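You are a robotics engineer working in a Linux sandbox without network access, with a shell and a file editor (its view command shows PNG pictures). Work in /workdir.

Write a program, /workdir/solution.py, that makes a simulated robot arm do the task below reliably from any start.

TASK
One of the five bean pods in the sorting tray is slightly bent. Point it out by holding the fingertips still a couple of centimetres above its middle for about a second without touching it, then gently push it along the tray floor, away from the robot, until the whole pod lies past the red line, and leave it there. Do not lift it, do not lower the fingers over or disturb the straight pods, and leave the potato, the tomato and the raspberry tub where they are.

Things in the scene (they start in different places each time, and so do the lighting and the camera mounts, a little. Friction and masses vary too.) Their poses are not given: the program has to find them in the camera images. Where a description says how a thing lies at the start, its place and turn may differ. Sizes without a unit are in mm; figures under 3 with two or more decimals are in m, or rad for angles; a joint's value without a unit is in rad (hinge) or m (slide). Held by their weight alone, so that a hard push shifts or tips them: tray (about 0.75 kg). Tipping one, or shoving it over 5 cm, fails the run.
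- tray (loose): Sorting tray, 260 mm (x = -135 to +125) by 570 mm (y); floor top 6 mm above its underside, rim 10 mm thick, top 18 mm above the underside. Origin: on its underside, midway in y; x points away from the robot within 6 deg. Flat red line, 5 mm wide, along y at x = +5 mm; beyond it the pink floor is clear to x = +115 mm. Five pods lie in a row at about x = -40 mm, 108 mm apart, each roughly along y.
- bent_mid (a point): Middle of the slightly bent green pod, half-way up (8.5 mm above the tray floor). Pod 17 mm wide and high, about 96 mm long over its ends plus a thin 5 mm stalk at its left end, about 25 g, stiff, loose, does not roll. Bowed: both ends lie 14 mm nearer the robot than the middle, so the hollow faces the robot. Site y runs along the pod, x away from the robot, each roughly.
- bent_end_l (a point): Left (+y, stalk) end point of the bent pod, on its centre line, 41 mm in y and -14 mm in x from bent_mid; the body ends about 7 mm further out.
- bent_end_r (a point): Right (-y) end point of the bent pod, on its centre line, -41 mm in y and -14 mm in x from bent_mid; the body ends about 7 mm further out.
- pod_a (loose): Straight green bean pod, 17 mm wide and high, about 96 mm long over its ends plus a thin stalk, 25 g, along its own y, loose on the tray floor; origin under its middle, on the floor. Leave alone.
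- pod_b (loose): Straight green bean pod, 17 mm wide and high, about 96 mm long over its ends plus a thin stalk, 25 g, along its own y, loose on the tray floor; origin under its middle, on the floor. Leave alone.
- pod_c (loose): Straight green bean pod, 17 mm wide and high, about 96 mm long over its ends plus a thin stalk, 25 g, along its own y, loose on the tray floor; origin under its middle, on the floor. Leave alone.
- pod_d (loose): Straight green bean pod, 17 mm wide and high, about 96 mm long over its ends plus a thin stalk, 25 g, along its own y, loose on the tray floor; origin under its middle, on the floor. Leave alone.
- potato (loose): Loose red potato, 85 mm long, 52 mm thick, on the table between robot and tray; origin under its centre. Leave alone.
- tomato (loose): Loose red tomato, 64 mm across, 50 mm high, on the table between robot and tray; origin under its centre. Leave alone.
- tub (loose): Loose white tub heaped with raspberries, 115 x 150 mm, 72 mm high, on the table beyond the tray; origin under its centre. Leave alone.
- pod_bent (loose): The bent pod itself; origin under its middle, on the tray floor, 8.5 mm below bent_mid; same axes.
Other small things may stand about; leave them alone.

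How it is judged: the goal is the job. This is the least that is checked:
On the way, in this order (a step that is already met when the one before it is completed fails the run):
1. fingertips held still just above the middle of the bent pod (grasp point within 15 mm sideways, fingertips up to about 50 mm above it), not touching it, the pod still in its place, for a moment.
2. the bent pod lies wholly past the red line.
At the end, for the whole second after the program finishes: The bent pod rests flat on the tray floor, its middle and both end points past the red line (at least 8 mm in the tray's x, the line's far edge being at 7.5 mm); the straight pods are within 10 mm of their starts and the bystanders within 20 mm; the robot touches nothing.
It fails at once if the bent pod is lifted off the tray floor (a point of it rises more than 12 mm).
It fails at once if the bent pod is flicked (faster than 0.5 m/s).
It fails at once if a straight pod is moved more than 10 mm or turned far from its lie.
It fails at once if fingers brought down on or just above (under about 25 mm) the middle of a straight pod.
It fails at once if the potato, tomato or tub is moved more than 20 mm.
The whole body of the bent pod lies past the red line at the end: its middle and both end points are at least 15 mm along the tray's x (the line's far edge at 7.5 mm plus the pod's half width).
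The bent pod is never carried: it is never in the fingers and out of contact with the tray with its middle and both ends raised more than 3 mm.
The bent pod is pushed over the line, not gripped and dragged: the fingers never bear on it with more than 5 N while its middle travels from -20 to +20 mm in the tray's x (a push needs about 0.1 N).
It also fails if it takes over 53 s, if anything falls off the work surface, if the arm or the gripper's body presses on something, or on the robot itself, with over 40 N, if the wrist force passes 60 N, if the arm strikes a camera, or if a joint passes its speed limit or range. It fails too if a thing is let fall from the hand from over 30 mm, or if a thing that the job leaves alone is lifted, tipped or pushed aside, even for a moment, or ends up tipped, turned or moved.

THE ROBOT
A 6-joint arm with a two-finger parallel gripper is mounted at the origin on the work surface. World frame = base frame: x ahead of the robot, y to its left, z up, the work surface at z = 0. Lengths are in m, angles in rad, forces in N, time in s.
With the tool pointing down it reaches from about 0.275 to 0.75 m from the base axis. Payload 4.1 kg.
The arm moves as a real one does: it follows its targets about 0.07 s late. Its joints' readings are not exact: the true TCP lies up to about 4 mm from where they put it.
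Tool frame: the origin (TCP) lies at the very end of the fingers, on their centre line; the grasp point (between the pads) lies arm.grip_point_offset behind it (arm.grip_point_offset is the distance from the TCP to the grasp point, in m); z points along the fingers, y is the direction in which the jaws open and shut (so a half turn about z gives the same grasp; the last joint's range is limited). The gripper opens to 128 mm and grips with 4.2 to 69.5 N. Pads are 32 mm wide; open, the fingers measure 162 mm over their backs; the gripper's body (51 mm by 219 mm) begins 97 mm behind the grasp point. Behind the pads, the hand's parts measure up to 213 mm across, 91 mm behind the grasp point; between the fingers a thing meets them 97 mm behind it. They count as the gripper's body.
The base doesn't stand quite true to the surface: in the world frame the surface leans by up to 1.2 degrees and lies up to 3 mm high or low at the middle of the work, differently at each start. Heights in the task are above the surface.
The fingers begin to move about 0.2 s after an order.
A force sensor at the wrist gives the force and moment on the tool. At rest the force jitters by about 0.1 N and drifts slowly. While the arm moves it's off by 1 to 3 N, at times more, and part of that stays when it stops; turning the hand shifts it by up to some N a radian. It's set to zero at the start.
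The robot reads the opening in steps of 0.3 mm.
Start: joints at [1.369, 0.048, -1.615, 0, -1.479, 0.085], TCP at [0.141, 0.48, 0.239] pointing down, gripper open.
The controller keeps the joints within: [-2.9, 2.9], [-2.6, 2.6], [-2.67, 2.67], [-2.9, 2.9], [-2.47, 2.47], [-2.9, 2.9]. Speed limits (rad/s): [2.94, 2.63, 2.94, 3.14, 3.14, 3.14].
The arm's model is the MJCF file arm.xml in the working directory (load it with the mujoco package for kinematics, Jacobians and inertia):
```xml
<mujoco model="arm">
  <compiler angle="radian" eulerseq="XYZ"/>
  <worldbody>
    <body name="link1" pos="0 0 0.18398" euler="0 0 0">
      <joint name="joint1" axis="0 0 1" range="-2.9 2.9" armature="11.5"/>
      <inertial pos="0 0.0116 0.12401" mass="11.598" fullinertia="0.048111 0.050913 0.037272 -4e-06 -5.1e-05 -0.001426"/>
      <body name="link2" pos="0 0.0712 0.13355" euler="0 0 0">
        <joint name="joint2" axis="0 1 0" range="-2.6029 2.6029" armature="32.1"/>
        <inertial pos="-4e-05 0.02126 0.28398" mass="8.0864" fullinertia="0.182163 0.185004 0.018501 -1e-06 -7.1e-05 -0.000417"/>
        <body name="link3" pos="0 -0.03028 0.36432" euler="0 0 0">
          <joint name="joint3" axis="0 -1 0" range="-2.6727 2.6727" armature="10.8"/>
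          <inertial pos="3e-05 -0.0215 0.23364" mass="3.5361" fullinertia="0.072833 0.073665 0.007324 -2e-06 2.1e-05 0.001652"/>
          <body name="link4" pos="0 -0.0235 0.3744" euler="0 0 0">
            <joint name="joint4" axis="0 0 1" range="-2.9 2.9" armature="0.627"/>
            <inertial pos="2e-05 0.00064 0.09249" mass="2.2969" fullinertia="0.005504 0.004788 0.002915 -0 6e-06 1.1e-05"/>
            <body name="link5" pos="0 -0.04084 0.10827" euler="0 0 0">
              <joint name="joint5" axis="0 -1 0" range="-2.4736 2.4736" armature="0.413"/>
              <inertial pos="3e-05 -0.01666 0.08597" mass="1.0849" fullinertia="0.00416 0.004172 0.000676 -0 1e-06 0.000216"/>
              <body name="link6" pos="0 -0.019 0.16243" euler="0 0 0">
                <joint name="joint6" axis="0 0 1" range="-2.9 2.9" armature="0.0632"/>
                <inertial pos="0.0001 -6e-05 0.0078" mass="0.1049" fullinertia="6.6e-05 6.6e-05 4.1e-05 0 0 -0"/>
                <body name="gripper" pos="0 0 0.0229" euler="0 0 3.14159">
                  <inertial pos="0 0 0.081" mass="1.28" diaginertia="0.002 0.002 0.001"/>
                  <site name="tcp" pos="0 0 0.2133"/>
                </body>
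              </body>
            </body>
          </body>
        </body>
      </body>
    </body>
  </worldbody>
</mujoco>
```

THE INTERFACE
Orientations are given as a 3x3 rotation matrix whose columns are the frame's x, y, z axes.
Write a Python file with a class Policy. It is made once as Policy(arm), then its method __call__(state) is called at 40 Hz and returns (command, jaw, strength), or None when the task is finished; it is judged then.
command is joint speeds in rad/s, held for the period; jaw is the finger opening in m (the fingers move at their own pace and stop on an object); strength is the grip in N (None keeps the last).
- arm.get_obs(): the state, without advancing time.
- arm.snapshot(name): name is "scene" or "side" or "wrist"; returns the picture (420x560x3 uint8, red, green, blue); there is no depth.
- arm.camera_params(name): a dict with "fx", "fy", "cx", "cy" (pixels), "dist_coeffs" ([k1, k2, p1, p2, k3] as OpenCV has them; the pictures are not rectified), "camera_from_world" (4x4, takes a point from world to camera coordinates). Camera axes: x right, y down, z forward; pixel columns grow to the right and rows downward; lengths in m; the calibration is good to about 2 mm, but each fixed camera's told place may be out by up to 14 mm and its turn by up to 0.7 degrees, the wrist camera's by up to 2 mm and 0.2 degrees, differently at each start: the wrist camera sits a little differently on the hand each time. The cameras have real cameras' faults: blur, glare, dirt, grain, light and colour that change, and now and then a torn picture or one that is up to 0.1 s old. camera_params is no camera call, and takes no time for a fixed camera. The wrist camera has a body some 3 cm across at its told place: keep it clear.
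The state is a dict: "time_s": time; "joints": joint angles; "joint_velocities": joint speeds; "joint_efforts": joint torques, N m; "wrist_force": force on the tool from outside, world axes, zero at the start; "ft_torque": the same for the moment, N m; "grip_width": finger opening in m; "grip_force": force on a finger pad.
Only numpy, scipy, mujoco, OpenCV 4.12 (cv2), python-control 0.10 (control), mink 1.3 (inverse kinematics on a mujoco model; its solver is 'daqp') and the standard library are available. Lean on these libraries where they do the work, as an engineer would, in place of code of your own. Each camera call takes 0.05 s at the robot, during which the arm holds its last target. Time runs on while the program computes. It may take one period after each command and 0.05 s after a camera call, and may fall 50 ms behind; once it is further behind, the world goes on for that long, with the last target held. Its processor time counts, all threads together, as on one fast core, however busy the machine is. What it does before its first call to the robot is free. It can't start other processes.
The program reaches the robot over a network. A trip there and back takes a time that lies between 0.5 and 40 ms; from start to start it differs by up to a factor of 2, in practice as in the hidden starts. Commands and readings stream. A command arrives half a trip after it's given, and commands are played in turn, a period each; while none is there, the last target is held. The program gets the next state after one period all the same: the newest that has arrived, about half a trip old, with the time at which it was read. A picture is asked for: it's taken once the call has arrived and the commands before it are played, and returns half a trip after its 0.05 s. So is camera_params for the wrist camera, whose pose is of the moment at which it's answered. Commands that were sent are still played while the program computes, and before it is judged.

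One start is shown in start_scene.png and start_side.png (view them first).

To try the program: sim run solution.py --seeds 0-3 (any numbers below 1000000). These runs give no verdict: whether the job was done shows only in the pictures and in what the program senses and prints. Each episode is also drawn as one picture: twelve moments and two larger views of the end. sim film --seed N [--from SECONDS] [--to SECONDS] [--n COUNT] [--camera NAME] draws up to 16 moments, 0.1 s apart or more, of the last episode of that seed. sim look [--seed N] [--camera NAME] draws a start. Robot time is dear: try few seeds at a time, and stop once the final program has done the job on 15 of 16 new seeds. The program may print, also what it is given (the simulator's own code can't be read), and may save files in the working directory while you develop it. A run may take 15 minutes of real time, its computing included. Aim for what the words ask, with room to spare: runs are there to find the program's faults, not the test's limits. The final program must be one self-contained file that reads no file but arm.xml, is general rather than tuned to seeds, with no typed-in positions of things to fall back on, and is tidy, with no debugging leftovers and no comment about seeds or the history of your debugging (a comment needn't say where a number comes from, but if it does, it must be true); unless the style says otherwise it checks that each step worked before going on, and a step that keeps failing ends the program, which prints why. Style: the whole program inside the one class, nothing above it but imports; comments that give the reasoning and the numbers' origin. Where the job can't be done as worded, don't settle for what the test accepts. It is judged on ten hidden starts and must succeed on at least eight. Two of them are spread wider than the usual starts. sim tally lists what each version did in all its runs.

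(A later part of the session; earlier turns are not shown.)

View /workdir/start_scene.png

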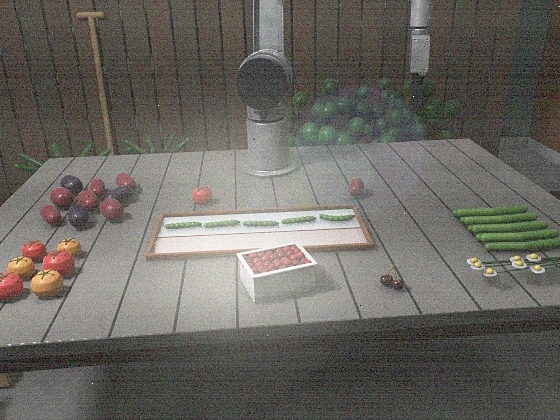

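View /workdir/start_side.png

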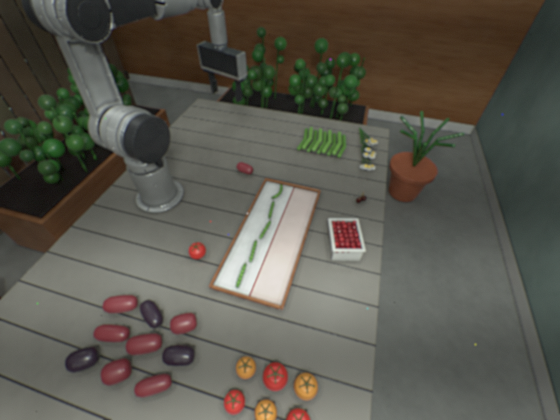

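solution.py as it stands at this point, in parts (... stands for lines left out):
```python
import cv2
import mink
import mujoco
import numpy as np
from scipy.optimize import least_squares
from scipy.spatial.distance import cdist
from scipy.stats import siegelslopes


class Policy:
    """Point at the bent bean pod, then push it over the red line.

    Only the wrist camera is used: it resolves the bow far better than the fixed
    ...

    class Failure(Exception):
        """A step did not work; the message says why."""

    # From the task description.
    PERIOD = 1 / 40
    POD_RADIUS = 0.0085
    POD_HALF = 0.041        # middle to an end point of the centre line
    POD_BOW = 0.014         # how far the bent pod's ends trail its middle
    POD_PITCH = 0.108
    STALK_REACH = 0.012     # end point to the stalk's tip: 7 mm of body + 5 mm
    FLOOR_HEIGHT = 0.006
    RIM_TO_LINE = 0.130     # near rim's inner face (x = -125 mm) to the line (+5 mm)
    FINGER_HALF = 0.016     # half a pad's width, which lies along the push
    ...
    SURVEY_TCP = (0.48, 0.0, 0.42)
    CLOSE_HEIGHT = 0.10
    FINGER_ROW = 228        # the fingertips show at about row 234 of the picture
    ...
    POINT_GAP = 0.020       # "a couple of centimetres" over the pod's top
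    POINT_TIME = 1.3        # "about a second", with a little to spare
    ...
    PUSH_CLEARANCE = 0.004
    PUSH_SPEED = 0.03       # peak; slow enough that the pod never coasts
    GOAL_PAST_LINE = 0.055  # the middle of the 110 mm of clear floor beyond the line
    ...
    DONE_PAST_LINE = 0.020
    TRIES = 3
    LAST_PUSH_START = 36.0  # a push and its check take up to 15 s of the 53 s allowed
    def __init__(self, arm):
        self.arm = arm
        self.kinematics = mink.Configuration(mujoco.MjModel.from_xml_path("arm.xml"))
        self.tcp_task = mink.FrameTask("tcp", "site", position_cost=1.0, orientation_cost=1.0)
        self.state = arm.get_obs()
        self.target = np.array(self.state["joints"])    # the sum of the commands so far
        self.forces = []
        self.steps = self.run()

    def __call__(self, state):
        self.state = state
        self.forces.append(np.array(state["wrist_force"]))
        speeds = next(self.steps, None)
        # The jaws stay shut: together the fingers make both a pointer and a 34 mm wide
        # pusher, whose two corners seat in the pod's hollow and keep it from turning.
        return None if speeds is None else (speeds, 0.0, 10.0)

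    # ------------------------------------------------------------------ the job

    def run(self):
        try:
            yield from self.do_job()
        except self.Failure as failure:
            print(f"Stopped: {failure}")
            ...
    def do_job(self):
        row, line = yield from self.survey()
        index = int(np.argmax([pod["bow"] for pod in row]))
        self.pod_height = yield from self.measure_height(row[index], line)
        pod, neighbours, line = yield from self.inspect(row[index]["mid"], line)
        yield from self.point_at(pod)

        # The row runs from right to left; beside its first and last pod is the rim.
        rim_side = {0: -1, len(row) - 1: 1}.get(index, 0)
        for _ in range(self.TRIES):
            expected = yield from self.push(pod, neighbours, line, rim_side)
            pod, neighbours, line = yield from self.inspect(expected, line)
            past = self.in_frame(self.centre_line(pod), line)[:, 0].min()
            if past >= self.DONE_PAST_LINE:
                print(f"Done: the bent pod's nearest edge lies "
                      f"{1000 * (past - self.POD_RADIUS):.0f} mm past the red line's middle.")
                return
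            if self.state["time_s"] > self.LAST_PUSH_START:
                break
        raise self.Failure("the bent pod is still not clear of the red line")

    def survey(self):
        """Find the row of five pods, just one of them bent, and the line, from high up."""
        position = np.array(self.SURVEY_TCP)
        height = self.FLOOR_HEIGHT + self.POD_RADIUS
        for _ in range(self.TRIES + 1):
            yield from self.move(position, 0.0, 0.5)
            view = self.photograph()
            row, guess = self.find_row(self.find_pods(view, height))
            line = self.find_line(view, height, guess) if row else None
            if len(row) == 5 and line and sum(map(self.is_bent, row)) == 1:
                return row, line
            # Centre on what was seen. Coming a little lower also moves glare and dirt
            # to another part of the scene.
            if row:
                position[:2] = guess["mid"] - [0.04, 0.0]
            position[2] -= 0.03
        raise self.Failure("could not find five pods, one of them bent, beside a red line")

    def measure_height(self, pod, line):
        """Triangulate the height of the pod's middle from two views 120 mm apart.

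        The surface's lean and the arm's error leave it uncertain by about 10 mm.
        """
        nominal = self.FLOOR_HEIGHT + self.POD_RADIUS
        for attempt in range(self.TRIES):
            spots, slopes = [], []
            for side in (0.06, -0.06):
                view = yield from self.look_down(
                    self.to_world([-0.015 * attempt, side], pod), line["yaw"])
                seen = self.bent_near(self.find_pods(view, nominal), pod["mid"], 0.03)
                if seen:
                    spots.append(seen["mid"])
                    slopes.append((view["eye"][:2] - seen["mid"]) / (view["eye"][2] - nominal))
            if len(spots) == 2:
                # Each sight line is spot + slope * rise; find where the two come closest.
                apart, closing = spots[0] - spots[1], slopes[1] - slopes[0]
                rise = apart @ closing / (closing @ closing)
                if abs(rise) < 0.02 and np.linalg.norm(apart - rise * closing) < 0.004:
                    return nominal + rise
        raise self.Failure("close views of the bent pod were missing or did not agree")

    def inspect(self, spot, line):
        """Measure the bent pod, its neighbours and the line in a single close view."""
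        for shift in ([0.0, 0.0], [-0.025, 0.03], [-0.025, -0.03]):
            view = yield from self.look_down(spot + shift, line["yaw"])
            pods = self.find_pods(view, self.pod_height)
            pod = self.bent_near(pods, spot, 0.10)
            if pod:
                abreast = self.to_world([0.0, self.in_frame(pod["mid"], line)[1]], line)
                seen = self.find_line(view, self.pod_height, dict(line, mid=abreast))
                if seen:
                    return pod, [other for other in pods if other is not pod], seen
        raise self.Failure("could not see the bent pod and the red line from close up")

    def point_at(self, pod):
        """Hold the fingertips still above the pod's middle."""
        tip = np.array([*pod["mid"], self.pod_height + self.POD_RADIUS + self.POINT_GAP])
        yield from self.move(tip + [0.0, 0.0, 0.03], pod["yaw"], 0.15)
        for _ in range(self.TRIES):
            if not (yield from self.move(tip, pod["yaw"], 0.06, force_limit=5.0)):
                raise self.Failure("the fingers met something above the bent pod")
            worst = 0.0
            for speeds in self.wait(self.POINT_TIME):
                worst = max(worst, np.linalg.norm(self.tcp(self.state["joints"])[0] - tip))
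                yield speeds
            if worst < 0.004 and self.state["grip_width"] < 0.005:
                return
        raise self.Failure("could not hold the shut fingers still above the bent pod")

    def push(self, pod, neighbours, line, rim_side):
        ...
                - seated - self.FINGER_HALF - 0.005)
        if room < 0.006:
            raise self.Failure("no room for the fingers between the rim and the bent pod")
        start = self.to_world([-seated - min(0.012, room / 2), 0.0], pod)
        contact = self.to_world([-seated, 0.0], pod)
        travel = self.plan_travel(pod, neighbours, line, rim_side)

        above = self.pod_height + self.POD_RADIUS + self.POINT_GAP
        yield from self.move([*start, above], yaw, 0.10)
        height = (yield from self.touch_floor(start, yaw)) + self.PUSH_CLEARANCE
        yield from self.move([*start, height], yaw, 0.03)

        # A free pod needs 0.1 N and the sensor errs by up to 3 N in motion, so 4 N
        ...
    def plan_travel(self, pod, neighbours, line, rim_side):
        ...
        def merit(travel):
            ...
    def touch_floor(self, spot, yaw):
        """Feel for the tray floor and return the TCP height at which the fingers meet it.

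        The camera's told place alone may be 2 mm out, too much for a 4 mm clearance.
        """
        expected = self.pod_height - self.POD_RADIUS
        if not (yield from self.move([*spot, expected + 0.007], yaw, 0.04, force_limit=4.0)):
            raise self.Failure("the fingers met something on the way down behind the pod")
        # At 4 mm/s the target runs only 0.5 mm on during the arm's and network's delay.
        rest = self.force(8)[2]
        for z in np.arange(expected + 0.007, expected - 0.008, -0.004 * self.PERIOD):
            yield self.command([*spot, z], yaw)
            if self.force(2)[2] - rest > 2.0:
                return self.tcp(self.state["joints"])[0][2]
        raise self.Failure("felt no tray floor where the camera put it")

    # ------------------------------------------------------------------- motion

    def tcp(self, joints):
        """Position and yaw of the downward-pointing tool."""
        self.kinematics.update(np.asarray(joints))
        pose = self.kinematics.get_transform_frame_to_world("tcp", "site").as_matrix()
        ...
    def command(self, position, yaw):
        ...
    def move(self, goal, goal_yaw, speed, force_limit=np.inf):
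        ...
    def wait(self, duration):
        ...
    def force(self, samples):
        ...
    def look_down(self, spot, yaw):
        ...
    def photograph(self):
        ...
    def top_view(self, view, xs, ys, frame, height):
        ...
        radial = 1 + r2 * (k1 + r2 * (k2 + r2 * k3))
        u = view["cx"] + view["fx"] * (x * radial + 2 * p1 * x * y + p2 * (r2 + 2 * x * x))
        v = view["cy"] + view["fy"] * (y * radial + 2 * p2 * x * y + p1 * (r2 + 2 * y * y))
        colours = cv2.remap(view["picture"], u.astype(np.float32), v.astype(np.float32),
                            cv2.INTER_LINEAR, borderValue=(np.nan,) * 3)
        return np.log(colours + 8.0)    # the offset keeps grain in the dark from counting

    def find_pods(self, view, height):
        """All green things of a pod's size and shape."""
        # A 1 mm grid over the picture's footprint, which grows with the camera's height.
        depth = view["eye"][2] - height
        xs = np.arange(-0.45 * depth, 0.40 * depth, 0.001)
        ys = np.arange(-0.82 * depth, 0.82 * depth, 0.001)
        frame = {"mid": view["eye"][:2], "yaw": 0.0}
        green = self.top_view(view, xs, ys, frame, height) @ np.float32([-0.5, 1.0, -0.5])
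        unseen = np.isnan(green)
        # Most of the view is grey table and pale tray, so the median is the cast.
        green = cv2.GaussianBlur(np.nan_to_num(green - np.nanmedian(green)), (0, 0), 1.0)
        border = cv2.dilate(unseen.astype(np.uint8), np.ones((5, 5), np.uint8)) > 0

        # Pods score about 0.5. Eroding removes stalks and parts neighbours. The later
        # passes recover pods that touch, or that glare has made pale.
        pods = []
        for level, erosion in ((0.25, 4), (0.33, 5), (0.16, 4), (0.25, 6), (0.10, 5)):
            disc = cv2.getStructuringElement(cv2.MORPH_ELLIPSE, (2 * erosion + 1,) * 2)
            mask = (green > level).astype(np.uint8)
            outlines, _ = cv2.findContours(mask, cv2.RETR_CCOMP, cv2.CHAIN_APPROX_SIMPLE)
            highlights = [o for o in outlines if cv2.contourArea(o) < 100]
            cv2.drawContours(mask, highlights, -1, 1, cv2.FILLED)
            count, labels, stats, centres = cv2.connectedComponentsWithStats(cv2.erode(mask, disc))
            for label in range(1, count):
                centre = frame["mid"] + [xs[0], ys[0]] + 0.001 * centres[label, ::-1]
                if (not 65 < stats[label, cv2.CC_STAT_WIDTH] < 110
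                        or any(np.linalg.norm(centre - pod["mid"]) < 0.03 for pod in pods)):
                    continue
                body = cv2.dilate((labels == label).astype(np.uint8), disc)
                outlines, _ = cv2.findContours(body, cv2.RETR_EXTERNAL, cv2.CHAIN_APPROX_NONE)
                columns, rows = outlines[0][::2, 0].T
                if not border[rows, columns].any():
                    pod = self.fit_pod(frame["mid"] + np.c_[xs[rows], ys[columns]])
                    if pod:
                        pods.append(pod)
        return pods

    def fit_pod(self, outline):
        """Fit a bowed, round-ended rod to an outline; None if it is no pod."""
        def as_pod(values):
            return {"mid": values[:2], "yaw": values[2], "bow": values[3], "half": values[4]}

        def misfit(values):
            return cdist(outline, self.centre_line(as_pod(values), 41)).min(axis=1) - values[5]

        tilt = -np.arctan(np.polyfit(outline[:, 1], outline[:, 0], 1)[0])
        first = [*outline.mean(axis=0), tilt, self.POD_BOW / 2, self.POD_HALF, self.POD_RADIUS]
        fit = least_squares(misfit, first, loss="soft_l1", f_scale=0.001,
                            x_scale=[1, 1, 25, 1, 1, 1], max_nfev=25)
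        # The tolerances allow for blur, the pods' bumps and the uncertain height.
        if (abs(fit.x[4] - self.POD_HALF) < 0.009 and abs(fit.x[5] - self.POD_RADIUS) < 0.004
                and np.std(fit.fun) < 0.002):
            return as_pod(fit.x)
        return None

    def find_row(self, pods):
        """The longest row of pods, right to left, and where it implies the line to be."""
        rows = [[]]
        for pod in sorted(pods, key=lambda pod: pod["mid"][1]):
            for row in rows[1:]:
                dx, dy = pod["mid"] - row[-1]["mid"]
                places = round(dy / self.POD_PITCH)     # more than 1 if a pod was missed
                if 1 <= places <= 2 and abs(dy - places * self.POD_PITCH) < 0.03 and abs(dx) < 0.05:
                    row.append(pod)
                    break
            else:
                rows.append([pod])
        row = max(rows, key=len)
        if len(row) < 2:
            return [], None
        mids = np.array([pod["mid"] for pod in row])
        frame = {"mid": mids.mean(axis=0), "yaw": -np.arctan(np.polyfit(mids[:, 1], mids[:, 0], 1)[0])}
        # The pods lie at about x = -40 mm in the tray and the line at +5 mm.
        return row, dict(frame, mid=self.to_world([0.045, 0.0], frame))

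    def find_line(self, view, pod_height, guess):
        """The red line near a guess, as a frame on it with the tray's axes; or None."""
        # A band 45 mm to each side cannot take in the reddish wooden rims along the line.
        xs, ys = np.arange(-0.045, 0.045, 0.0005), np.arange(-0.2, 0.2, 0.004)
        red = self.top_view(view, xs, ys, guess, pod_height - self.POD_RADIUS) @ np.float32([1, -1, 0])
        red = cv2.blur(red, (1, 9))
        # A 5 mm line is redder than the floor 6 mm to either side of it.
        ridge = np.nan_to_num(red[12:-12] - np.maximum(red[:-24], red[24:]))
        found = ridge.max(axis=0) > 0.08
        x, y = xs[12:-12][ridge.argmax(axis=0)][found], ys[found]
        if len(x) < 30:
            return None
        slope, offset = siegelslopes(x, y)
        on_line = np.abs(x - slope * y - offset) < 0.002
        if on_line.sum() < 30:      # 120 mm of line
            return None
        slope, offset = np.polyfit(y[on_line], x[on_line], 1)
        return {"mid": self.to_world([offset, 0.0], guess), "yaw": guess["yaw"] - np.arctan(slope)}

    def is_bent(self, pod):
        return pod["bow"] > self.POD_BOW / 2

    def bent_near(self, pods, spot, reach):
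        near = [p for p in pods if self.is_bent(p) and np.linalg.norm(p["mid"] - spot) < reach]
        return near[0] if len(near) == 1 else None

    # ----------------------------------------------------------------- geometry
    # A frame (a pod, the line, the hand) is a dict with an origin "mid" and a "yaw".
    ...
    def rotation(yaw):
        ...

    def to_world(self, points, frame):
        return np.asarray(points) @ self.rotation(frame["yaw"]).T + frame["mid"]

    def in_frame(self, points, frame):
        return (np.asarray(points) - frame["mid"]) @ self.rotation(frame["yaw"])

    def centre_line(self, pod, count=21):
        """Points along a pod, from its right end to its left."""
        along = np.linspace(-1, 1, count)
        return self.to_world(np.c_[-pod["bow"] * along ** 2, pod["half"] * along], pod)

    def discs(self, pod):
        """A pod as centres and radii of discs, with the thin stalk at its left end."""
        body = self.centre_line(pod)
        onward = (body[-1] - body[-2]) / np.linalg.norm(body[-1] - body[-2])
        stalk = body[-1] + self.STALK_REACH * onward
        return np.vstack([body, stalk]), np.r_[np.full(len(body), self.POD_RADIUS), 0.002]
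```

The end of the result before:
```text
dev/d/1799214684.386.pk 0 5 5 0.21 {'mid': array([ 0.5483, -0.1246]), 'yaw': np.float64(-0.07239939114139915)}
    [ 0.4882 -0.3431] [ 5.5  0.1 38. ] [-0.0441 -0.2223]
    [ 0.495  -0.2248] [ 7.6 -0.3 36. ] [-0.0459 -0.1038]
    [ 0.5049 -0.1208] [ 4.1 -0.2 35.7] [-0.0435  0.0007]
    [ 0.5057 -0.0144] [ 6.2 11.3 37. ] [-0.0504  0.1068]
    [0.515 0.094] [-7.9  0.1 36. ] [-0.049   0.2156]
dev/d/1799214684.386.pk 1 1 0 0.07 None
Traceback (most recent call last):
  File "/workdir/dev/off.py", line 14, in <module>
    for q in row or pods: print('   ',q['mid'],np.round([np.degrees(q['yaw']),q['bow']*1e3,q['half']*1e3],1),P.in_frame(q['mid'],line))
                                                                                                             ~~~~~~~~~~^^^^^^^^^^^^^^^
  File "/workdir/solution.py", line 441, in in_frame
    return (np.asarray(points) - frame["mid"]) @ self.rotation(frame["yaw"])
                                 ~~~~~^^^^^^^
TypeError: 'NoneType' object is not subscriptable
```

```bash
cd /workdir; cat > dev/off.py <<'E'
import sys,glob,pickle,time,numpy as np,cv2
sys.path.insert(0,'.')
from solution import Policy
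np.set_printoptions(precision=4,suppress=True)
P=Policy.__new__(Policy)
out=[]
for f in sorted(glob.glob('dev/d/*.pk')):
  for k,(I,p,T) in enumerate(pickle.load(open(f,'rb'))[:4]):
    v=dict(p);v['picture']=np.median(I,0).astype(np.float32)[:228 if k==0 else 330];v['eye']=np.linalg.inv(p['camera_from_world'])[:3,3]
    t=time.process_time();pods=P.find_pods(v,.0145);t=time.process_time()-t
    row,g=P.find_row(pods)
    if k==0: l0=line=P.find_line(v,.0145,g)
    else: line=P.find_line(v,.0145,dict(l0,mid=P.to_world([0,P.in_frame(v['eye'][:2],l0)[1]],l0)))
    print(f,k,len(pods),len(row),round(t,2),line)
    for q in row or pods: print('   ',q['mid'],np.round([np.degrees(q['yaw']),q['bow']*1e3,q['half']*1e3],1),P.in_frame(q['mid'],line or l0))
    if k in(0,2):
      xs=np.arange(-.09,.02,.0004);ys=np.arange(-.29,.29,.0004)
      im=np.nan_to_num(np.exp(P.top_view(v,xs,ys,l0,.0145))-8).astype(np.uint8).copy()
      for q in pods:
        for c,r in zip(*P.discs(q)):
          c=(P.in_frame(c,l0)-[xs[0],ys[0]])/.0004; cv2.circle(im,(int(c[1]),int(c[0])),1,(255,255,255),-1)
        c,r=P.discs(q)
        for i in(0,-2):
          cc=(P.in_frame(c[i],l0)-[xs[0],ys[0]])/.0004; cv2.circle(im,(int(cc[1]),int(cc[0])),21,(255,255,0),1)
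      out.append(im[::-1,::-1,::-1])
cv2.imwrite('dev/m.png',np.vstack(out))
E
python3 dev/off.py
```

View /workdir/dev/m.png

```text
dev/d/1799214684.386.pk 0 5 5 0.16 {'mid': array([ 0.5483, -0.1246]), 'yaw': np.float64(-0.07239939114139915)}
    [ 0.4882 -0.3431] [ 5.5  0.1 38. ] [-0.0441 -0.2223]
    [ 0.495  -0.2248] [ 7.6 -0.3 36. ] [-0.0459 -0.1038]
    [ 0.5049 -0.1208] [ 4.1 -0.2 35.7] [-0.0435  0.0007]
    [ 0.5057 -0.0144] [ 6.2 11.3 37. ] [-0.0504  0.1068]
    [0.515 0.094] [-7.9  0.1 36. ] [-0.049   0.2156]
dev/d/1799214684.386.pk 1 2 2 0.07 {'mid': array([0.568 , 0.1416]), 'yaw': np.float64(-0.07131619340914908)}
    [ 0.5065 -0.0147] [ 5.5 12.3 38.1] [-0.0502 -0.1603]
    [0.5155 0.0953] [-8.3 -0.1 39. ] [-0.0491 -0.0499]
dev/d/1799214684.386.pk 2 4 4 0.11 {'mid': array([ 0.5515, -0.0961]), 'yaw': np.float64(-0.07053095647198293)}
    [ 0.4896 -0.3429] [ 5.6  0.2 40.3] [-0.0443 -0.2505]
    [ 0.5064 -0.1202] [ 4.4  0.2 38.3] [-0.0433 -0.0272]
    [ 0.5068 -0.0131] [ 7.  12.3 38.4] [-0.0505  0.0797]
    [0.5159 0.0982] [-7.3 -0.7 41.6] [-0.0492  0.1914]
dev/d/1799214684.386.pk 3 3 3 0.05 {'mid': array([ 0.5565, -0.0289]), 'yaw': np.float64(-0.07052019402534894)}
    [ 0.5065 -0.1236] [ 4.3 -0.2 36. ] [-0.0432 -0.098 ]
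    [ 0.5062 -0.0079] [11.9 10.8 36.1] [-0.0516  0.0174]
    [0.5164 0.0981] [-7.8  0.2 41.2] [-0.0489  0.1239]
dev/d/1799214685.849.pk 0 5 5 0.17 {'mid': array([0.503 , 0.0585]), 'yaw': np.float64(0.06837125629570612)}
    [ 0.4743 -0.1621] [ 9.1  0.1 37.2] [-0.0437 -0.2181]
    [ 0.4644 -0.0535] [ 1.8  0.3 36.7] [-0.0462 -0.109 ]
    [0.4596 0.056 ] [-6.9 -0.2 37.4] [-0.0434  0.0005]
    [0.4456 0.1614] [-0.9 -0.  35.2] [-0.0502  0.1066]
    [0.4412 0.2725] [ 5.7 11.2 37. ] [-0.047   0.2178]
dev/d/1799214685.849.pk 1 1 0 0.05 {'mid': array([0.4986, 0.1302]), 'yaw': np.float64(0.06727823220484802)}
    [ 0.465  -0.0539] [ 1.9 -0.1 37.9] [-0.0459 -0.1814]
dev/d/1799214685.849.pk 2 1 0 0.06 {'mid': array([ 0.5153, -0.1077]), 'yaw': np.float64(0.06825270396251931)}
    [0.4613 0.0559] [-6.9  0.2 38.2] [-0.0427  0.1669]
dev/d/1799214685.849.pk 3 1 0 0.04 {'mid': array([ 0.5105, -0.0377]), 'yaw': np.float64(0.06845179753264537)}
    [ 0.4772 -0.1633] [ 5.5 -1.2 39.2] [-0.0418 -0.1231]
dev/d/1799214685.988.pk 0 5 5 0.16 {'mid': array([0.52  , 0.0014]), 'yaw': np.float64(-0.046176935517583874)}
    [ 0.4584 -0.2114] [-13.7  -0.1  36.7] [-0.0518 -0.2155]
    [ 0.4637 -0.0969] [-13.9   0.2  37.6] [-0.0518 -0.1008]
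    [0.4742 0.0082] [ 6.3 11.7 37.6] [-0.0461  0.0047]
    [0.4785 0.1094] [-8.9  0.1 36.9] [-0.0464  0.1059]
    [0.4859 0.2137] [-13.4   0.2  35.8] [-0.0439  0.2105]
dev/d/1799214685.988.pk 1 3 3 0.11 {'mid': array([0.5268, 0.1422]), 'yaw': np.float64(-0.04339396204011723)}
    [ 0.4653 -0.0952] [-14.1   0.1  38.2] [-0.0512 -0.2399]
    [0.4782 0.1029] [-9.2  0.1 42.7] [-0.0469 -0.0414]
    [0.4855 0.2119] [-13.6   0.3  41.6] [-0.0443  0.0678]
dev/d/1799214685.988.pk 2 2 2 0.08 {'mid': array([ 0.5175, -0.0962]), 'yaw': np.float64(-0.0429261402015746)}
    [0.4764 0.0085] [ 6.2 12.2 38.4] [-0.0456  0.1029]
    [0.4801 0.1101] [-8.6 -0.  37.5] [-0.0462  0.2046]
dev/d/1799214685.988.pk 3 2 2 0.07 {'mid': array([ 0.5206, -0.0283]), 'yaw': np.float64(-0.04290887034453714)}
    [0.4773 0.0035] [-0.   1.2 44. ] [-0.0446  0.03  ]
    [0.4806 0.1118] [-7.4 -0.4 39.3] [-0.0459  0.1383]
dev/d/1799214686.072.pk 0 5 5 0.18 {'mid': array([ 0.5133, -0.0081]), 'yaw': np.float64(-0.08536902781519268)}
    [ 0.4515 -0.2248] [-13.2  -0.3  34.5] [-0.0431 -0.2212]
    [ 0.465 -0.112] [-7.6 12.  39. ] [-0.0393 -0.1076]
    [0.4688 0.0018] [-1.7 -0.4 33.5] [-0.0452  0.0061]
    [0.4855 0.0993] [-5.6  0.9 44.8] [-0.0369  0.1046]
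    [0.4903 0.2136] [-13.9   0.   40.3] [-0.0419  0.2189]
dev/d/1799214686.072.pk 1 3 3 0.09 {'mid': array([0.5275, 0.1458]), 'yaw': np.float64(-0.08611428512979309)}
    [ 0.4656 -0.1134] [-7.5 12.2 39.4] [-0.0394 -0.2636]
    [0.4863 0.1013] [-4.9 -0.  44.8] [-0.0372 -0.0479]
    [0.4921 0.2178] [-14.   -0.1  36.4] [-0.0414  0.0687]
dev/d/1799214686.072.pk 2 2 2 0.07 {'mid': array([ 0.5067, -0.0915]), 'yaw': np.float64(-0.08562019197012687)}
    [0.4685 0.0008] [-2.1  0.3 39. ] [-0.0459  0.0887]
    [0.4864 0.109 ] [-4.9  0.2 39.2] [-0.0374  0.198 ]
dev/d/1799214686.072.pk 3 1 0 0.12 {'mid': array([ 0.5129, -0.0246]), 'yaw': np.float64(-0.08555879678981236)}
    [0.4867 0.1092] [-5.1  0.2 39.8] [-0.0375  0.1311]
```

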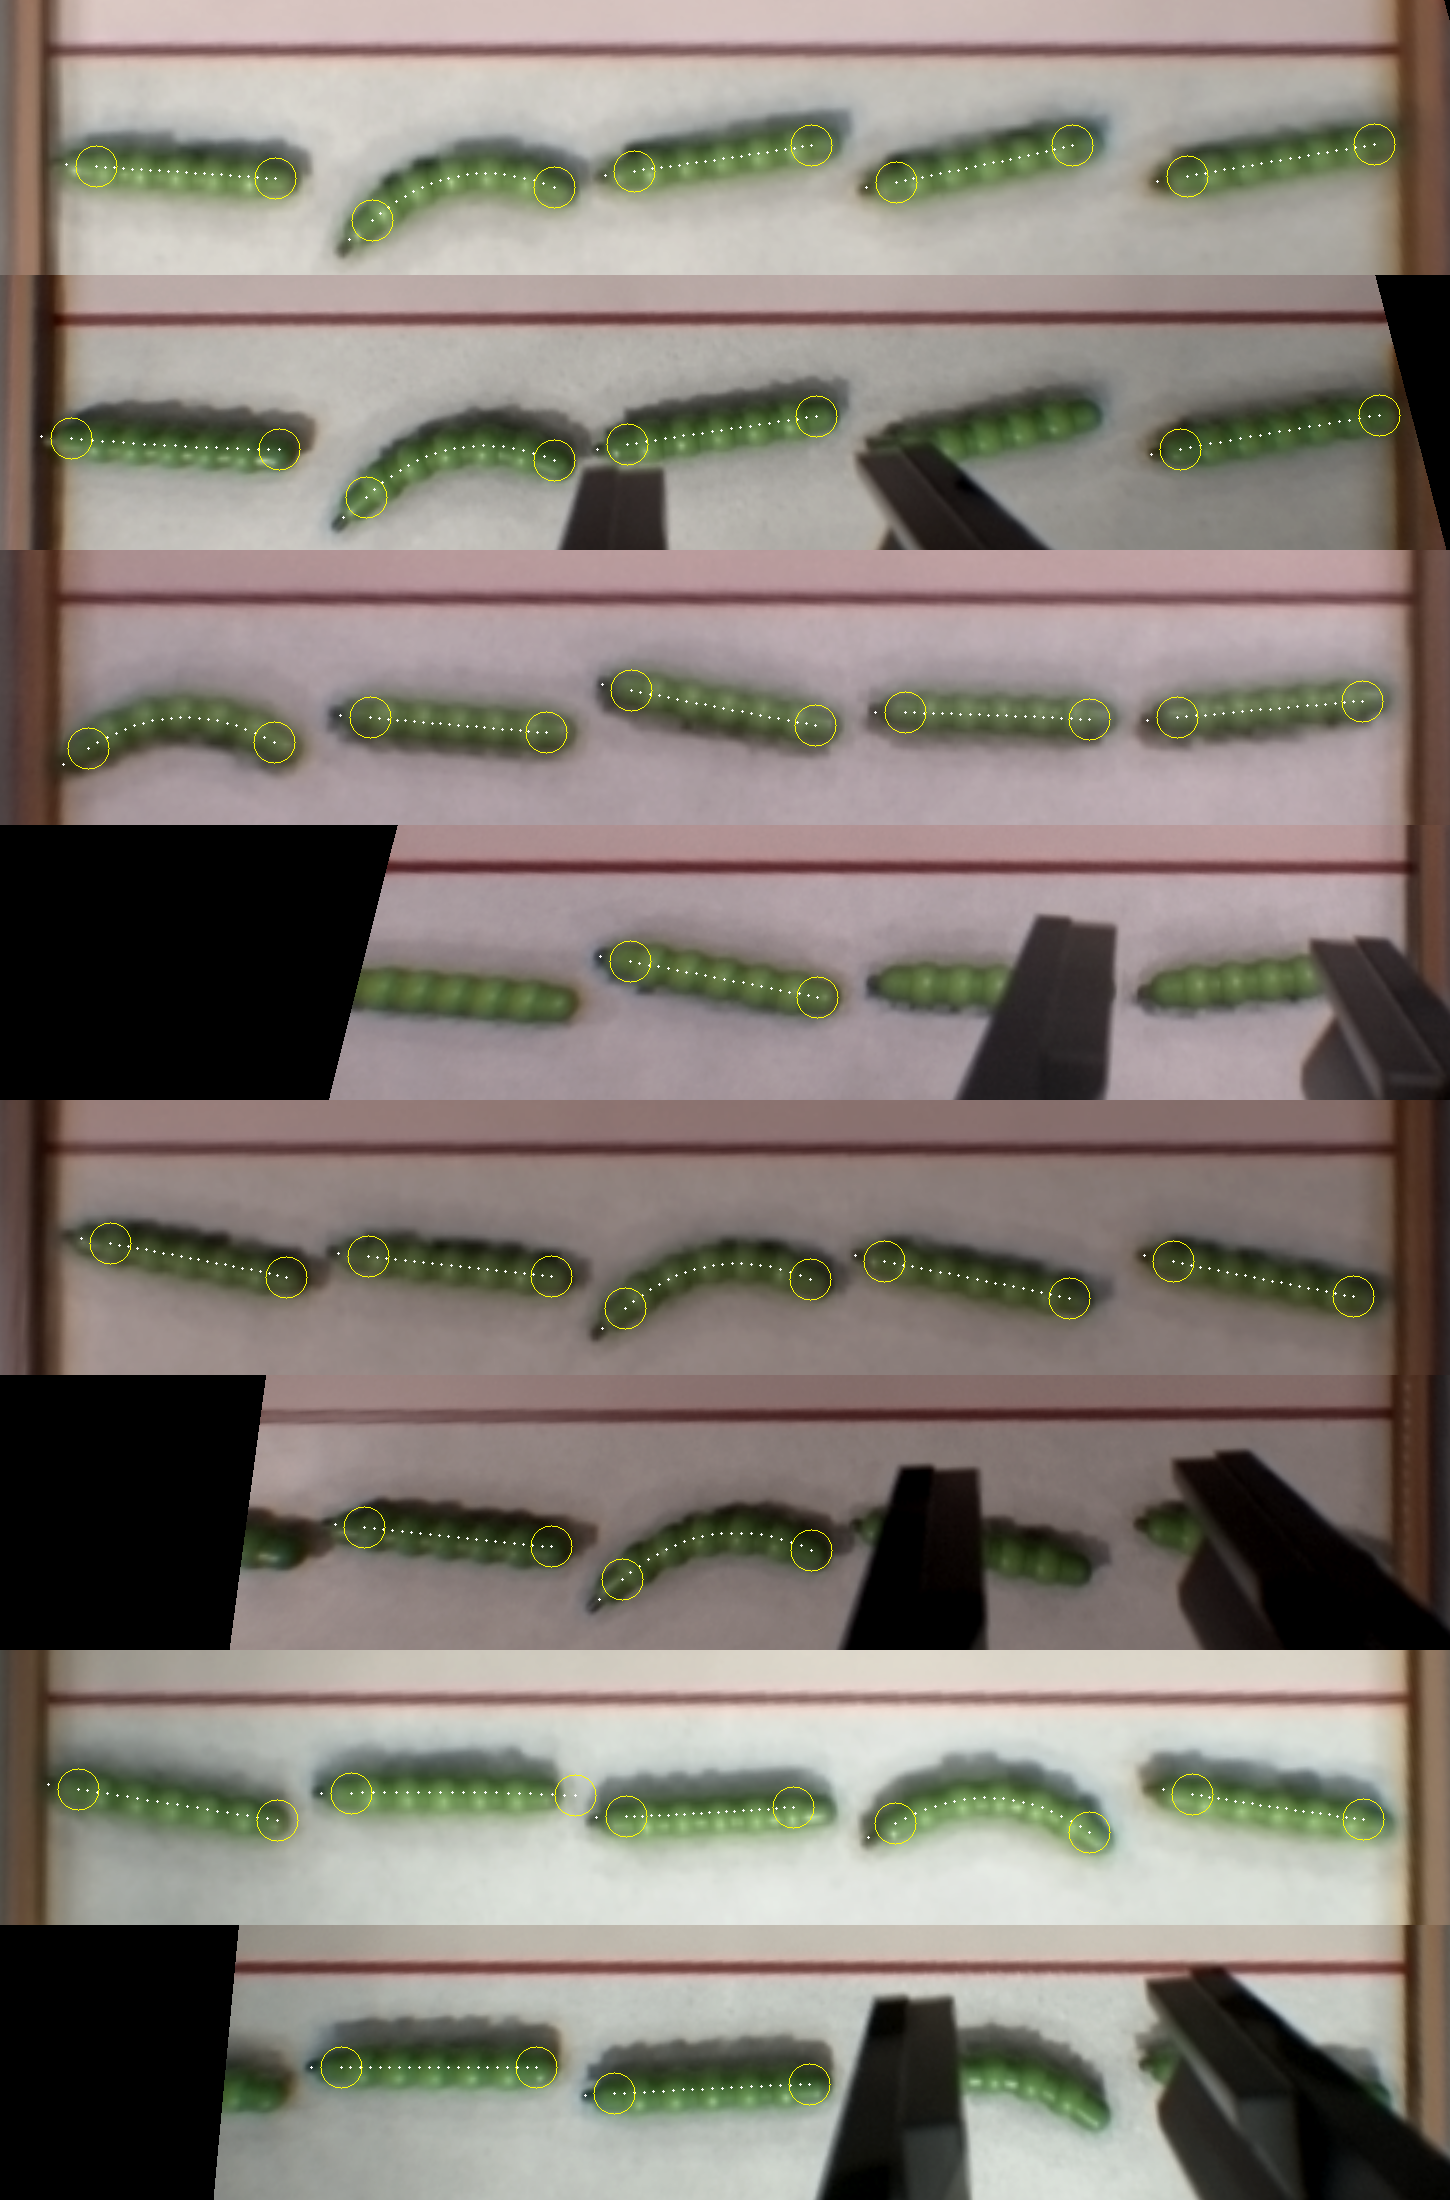

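```bash
cd /workdir; python3 - <<'E'
s=open('solution.py').read()
def between(a,b,new):
    global s
    i=s.index(a);j=s.index(b,i);s=s[:i]+new+s[j:]
def rep(a,b):
    global s
    assert s.count(a)==1,a
    s=s.replace(a,b)
between('    def measure_height','    def inspect','''    def measure_floor(self, pod, line):
        """Triangulate the red line beside the pod, which gives the tray floor's height.

        The surface's lean and the arm's error leave it uncertain by about 10 mm.
        """
        for attempt in range(self.TRIES):
            beside = self.abreast(line, pod["mid"] + [0.0, 0.02 * attempt])
            spots, slopes = [], []
            # About as far to either side as keeps the line well inside the picture.
            for side in (0.06, -0.045):
                view = yield from self.look_down(self.to_world([side, 0.0], beside), line["yaw"])
                seen = self.find_line(view, self.FLOOR_HEIGHT, beside)
                if seen:
                    spots.append(self.in_frame(seen["mid"], beside)[0])
                    slopes.append((self.in_frame(view["eye"][:2], beside)[0] - spots[-1])
                                  / (view["eye"][2] - self.FLOOR_HEIGHT))
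            if len(spots) == 2:
                # Each sight line is spot + slope * rise; the floor is where they cross.
                rise = (spots[0] - spots[1]) / (slopes[1] - slopes[0])
                if abs(rise) < 0.02:
                    return self.FLOOR_HEIGHT + rise
        raise self.Failure("could not measure the tray floor's height from the red line")

''')
between('    def inspect','    def point_at','''    def inspect(self, spot, line):
        """Measure the bent pod, its neighbours and the line in a single close view."""
        # If need be, step aside to move glare or dirt off the pod.
        for shift in ([0.0, 0.0], [-0.015, 0.03], [0.015, -0.03]):
            view = yield from self.look_down(spot + shift, line["yaw"])
            pods = self.find_pods(view, self.floor)
            bent = [pod for pod in pods if self.is_bent(pod)]
            seen = self.find_line(view, self.floor, self.abreast(line, spot))
            if len(bent) == 1 and seen:
                return bent[0], [pod for pod in pods if not self.is_bent(pod)], seen
        raise self.Failure("could not see the bent pod and the red line from close up")

''')
rep('self.pod_height = yield from self.measure_height(row[index], line)','self.floor = yield from self.measure_floor(row[index], line)')
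rep("        self.forces = []\n","        self.forces = []\n        self.floor = self.FLOOR_HEIGHT      # the tray floor's height, until measured\n")
rep("        height = self.FLOOR_HEIGHT + self.POD_RADIUS\n","")
rep("self.find_row(self.find_pods(view, height))","self.find_row(self.find_pods(view, self.floor))")
rep("self.find_line(view, height, guess)","self.find_line(view, self.floor, guess)")
s=s.replace("self.pod_height + self.POD_RADIUS + self.POINT_GAP","self.floor + 2 * self.POD_RADIUS + self.POINT_GAP")
rep("        expected = self.pod_height - self.POD_RADIUS\n","        top, bottom = self.floor + 0.008, self.floor - 0.008\n")
rep("[*spot, expected + 0.007]","[*spot, top]")
rep("np.arange(expected + 0.007, expected - 0.008,","np.arange(top, bottom,")
rep('''def find_pods(self, view, height):
        """All green things of a pod's size and shape."""
''','''def find_pods(self, view, floor):
        """All green things of a pod's size and shape that lie on this floor."""
        height = floor + self.POD_RADIUS
''')
rep("def find_line(self, view, pod_height, guess)","def find_line(self, view, floor, guess)")
rep("guess, pod_height - self.POD_RADIUS)","guess, floor)")
rep("        red = cv2.blur(red, (1, 9))\n","        red = cv2.GaussianBlur(red, (1, 13), 0, sigmaY=3)      # rounds the line's flat top\n")
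between('    def fit_pod','    def find_row','''    def fit_pod(self, outline):
        """Fit a bowed, round-ended rod to an outline; None if it is no pod."""
        def misfit(values):
            yaw, bow, half, radius = values[2:]
            x, y = self.in_frame(outline, {"mid": values[:2], "yaw": yaw}).T
            # Gauss-Newton steps to the nearest point of the parabola x = -bend * y^2.
            bend, foot = bow / self.POD_HALF ** 2, y
            for _ in range(3):
                slope = -2 * bend * foot
                step = (y - foot + slope * (x + bend * foot ** 2)) / (1 + slope ** 2)
                foot = np.clip(foot + step, -half, half)
            return np.hypot(x + bend * foot ** 2, y - foot) - radius

        tilt = -np.arctan(np.polyfit(outline[:, 1], outline[:, 0], 1)[0])
        half = np.ptp(outline[:, 1]) / 2 - self.POD_RADIUS
        first = [*outline.mean(axis=0), tilt, self.POD_BOW / 2, half, self.POD_RADIUS]
        fit = least_squares(misfit, first, x_scale=[1, 1, 25, 1, 1, 1], max_nfev=25)
        yaw, bow, half, radius = fit.x[2:]
        # The tolerances allow for blur, the pods' bumps and their tapered ends.
        if (abs(half + radius - self.POD_LENGTH / 2) < 0.008
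                and abs(radius - self.POD_RADIUS) < 0.004 and np.std(fit.fun) < 0.002):
            return {"mid": fit.x[:2], "yaw": yaw, "bow": bow}
        return None

''')
between('    def bent_near','    # ------------------------------------------------------------','')
rep("from scipy.spatial.distance import cdist\n","")
rep("    POD_HALF =","    POD_LENGTH = 0.096\n    POD_HALF =")
between('    def centre_line','    def discs','''    def abreast(self, line, point):
        """The line's frame, slid along it until level with a point."""
        return dict(line, mid=self.to_world([0.0, self.in_frame(point, line)[1]], line))

    def centre_line(self, pod):
        """Points along a pod, from its right end point to its left."""
        along = np.linspace(-1, 1, 21)
        return self.to_world(np.c_[-pod["bow"] * along ** 2, self.POD_HALF * along], pod)

''')
rep('''        return np.vstack([body, stalk]), np.r_[np.full(len(body), self.POD_RADIUS), 0.002]''','''        taper = self.POD_LENGTH / 2 - self.POD_HALF
        radii = np.r_[taper, np.full(len(body) - 2, self.POD_RADIUS), taper, 0.002]
        return np.vstack([body, stalk]), radii''')
open('solution.py','w').write(s)
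E
sed -i "s/\.0145)/.006)/g; s/,\.0145,/,.006,/g; s/,q\['half'\]\*1e3//; s/l0,\.006))-8/l0,.0145))-8/; s/,21,(255/,17,(255/" dev/off.py; python3 dev/off.py
```

View /workdir/dev/m.png

```text
dev/d/1799214684.386.pk 0 5 5 0.22 {'mid': array([ 0.5482, -0.1245]), 'yaw': np.float64(-0.07237306068555067)}
    [ 0.4882 -0.343 ] [5.5 0.1] [-0.0441 -0.2222]
    [ 0.495  -0.2248] [ 7.5 -0.4] [-0.0458 -0.1038]
    [ 0.5049 -0.1208] [ 4.  -0.3] [-0.0435  0.0006]
    [ 0.5057 -0.0143] [ 6.2 14. ] [-0.0504  0.1068]
    [0.515 0.094] [-7.9  0.1] [-0.049   0.2155]
dev/d/1799214684.386.pk 1 2 2 0.08 {'mid': array([0.5679, 0.1416]), 'yaw': np.float64(-0.06932090590125552)}
    [ 0.5065 -0.0147] [ 5.5 14.2] [-0.0504 -0.1602]
    [0.5155 0.0953] [-8.3 -0.1] [-0.049  -0.0498]
dev/d/1799214684.386.pk 2 5 5 0.12 {'mid': array([ 0.5515, -0.0961]), 'yaw': np.float64(-0.0704678724716161)}
    [ 0.4896 -0.3429] [5.5 0.2] [-0.0444 -0.2505]
    [ 0.4968 -0.2311] [ 4.6 -3.6] [-0.045  -0.1385]
    [ 0.5064 -0.1202] [4.4 0.2] [-0.0433 -0.0272]
    [ 0.5068 -0.0131] [ 6.9 14. ] [-0.0505  0.0796]
    [0.516  0.0984] [-7.1 -0.7] [-0.0491  0.1916]
dev/d/1799214684.386.pk 3 2 2 0.06 {'mid': array([ 0.5565, -0.0289]), 'yaw': np.float64(-0.07043498660641055)}
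    [ 0.5066 -0.1237] [ 4.3 -0.3] [-0.0431 -0.0981]
    [0.5164 0.0981] [-7.8  0.2] [-0.0489  0.1238]
dev/d/1799214685.849.pk 0 5 5 0.17 {'mid': array([0.5029, 0.0587]), 'yaw': np.float64(0.0682509877962077)}
    [ 0.4743 -0.162 ] [9.  0.1] [-0.0436 -0.2182]
    [ 0.4643 -0.0535] [1.8 0.3] [-0.0461 -0.1093]
    [0.4594 0.0568] [-7.2 -0.4] [-0.0435  0.0011]
    [0.4456 0.1614] [-0.9  0. ] [-0.0501  0.1065]
    [0.4412 0.2726] [ 5.7 13.7] [-0.047   0.2176]
dev/d/1799214685.849.pk 1 1 0 0.06 {'mid': array([0.4985, 0.1302]), 'yaw': np.float64(0.06731939490639091)}
    [ 0.465  -0.0539] [ 1.9 -0.1] [-0.0458 -0.1814]
dev/d/1799214685.849.pk 2 1 0 0.07 {'mid': array([ 0.5152, -0.1077]), 'yaw': np.float64(0.0682509877962077)}
    [0.4613 0.0559] [-6.9  0.2] [-0.0426  0.1669]
dev/d/1799214685.849.pk 3 1 0 0.04 {'mid': array([ 0.5105, -0.0377]), 'yaw': np.float64(0.06743455417402834)}
    [ 0.4773 -0.1636] [ 5.9 -0.9] [-0.0417 -0.1234]
dev/d/1799214685.988.pk 0 5 5 0.18 {'mid': array([0.52  , 0.0012]), 'yaw': np.float64(-0.046362224570651554)}
    [ 0.4584 -0.2114] [-13.7  -0.1] [-0.0517 -0.2152]
    [ 0.4636 -0.0981] [-13.9   0.1] [-0.0518 -0.1018]
    [0.4742 0.0081] [ 6.3 13.9] [-0.0461  0.0048]
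    [0.4785 0.1093] [-8.9  0.1] [-0.0464  0.1061]
    [0.4859 0.2137] [-13.4   0.3] [-0.0439  0.2107]
dev/d/1799214685.988.pk 1 2 0 0.09 {'mid': array([0.5268, 0.1423]), 'yaw': np.float64(-0.04339194880646419)}
    [ 0.4653 -0.0952] [-14.1   0.2] [-0.0512 -0.2399]
    [0.4872 0.2187] [-13.4   0.4] [-0.0429  0.0747]
dev/d/1799214685.988.pk 2 2 2 0.07 {'mid': array([ 0.5175, -0.0962]), 'yaw': np.float64(-0.04287917576446997)}
    [0.4764 0.0084] [ 6.1 14. ] [-0.0455  0.1027]
    [0.4801 0.1101] [-8.6  0. ] [-0.0462  0.2045]
dev/d/1799214685.988.pk 3 1 0 0.06 {'mid': array([ 0.5207, -0.0283]), 'yaw': np.float64(-0.04359805615217234)}
    [0.4806 0.1119] [-7.3 -0.5] [-0.0462  0.1383]
dev/d/1799214686.072.pk 0 5 5 0.2 {'mid': array([ 0.5135, -0.0062]), 'yaw': np.float64(-0.08521128751782713)}
    [ 0.4516 -0.2248] [-13.2  -0.4] [-0.0431 -0.2231]
    [ 0.465 -0.112] [-7.7 13.2] [-0.0393 -0.1095]
    [ 0.4676 -0.    ] [-2.  -0.5] [-0.0462  0.0022]
    [0.4862 0.1078] [-5.1  0.6] [-0.0369  0.1112]
    [0.491  0.2167] [-13.8  -0.1] [-0.0414  0.2202]
dev/d/1799214686.072.pk 1 3 3 0.08 {'mid': array([0.5274, 0.1458]), 'yaw': np.float64(-0.08631788146541096)}
    [ 0.4656 -0.1132] [-7.2 13.1] [-0.0393 -0.2634]
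    [0.4858 0.1018] [-5.6  0.2] [-0.0376 -0.0474]
    [0.4922 0.218 ] [-13.9  -0.2] [-0.0413  0.0689]
dev/d/1799214686.072.pk 2 2 2 0.07 {'mid': array([ 0.5067, -0.0915]), 'yaw': np.float64(-0.08560241984939655)}
    [0.4685 0.0009] [-2.   0.2] [-0.0459  0.0888]
    [0.4864 0.1091] [-4.8  0.1] [-0.0374  0.1981]
dev/d/1799214686.072.pk 3 1 0 0.06 {'mid': array([ 0.5129, -0.0246]), 'yaw': np.float64(-0.08544006039112376)}
    [0.4867 0.1092] [-5.1  0.2] [-0.0375  0.1311]
```

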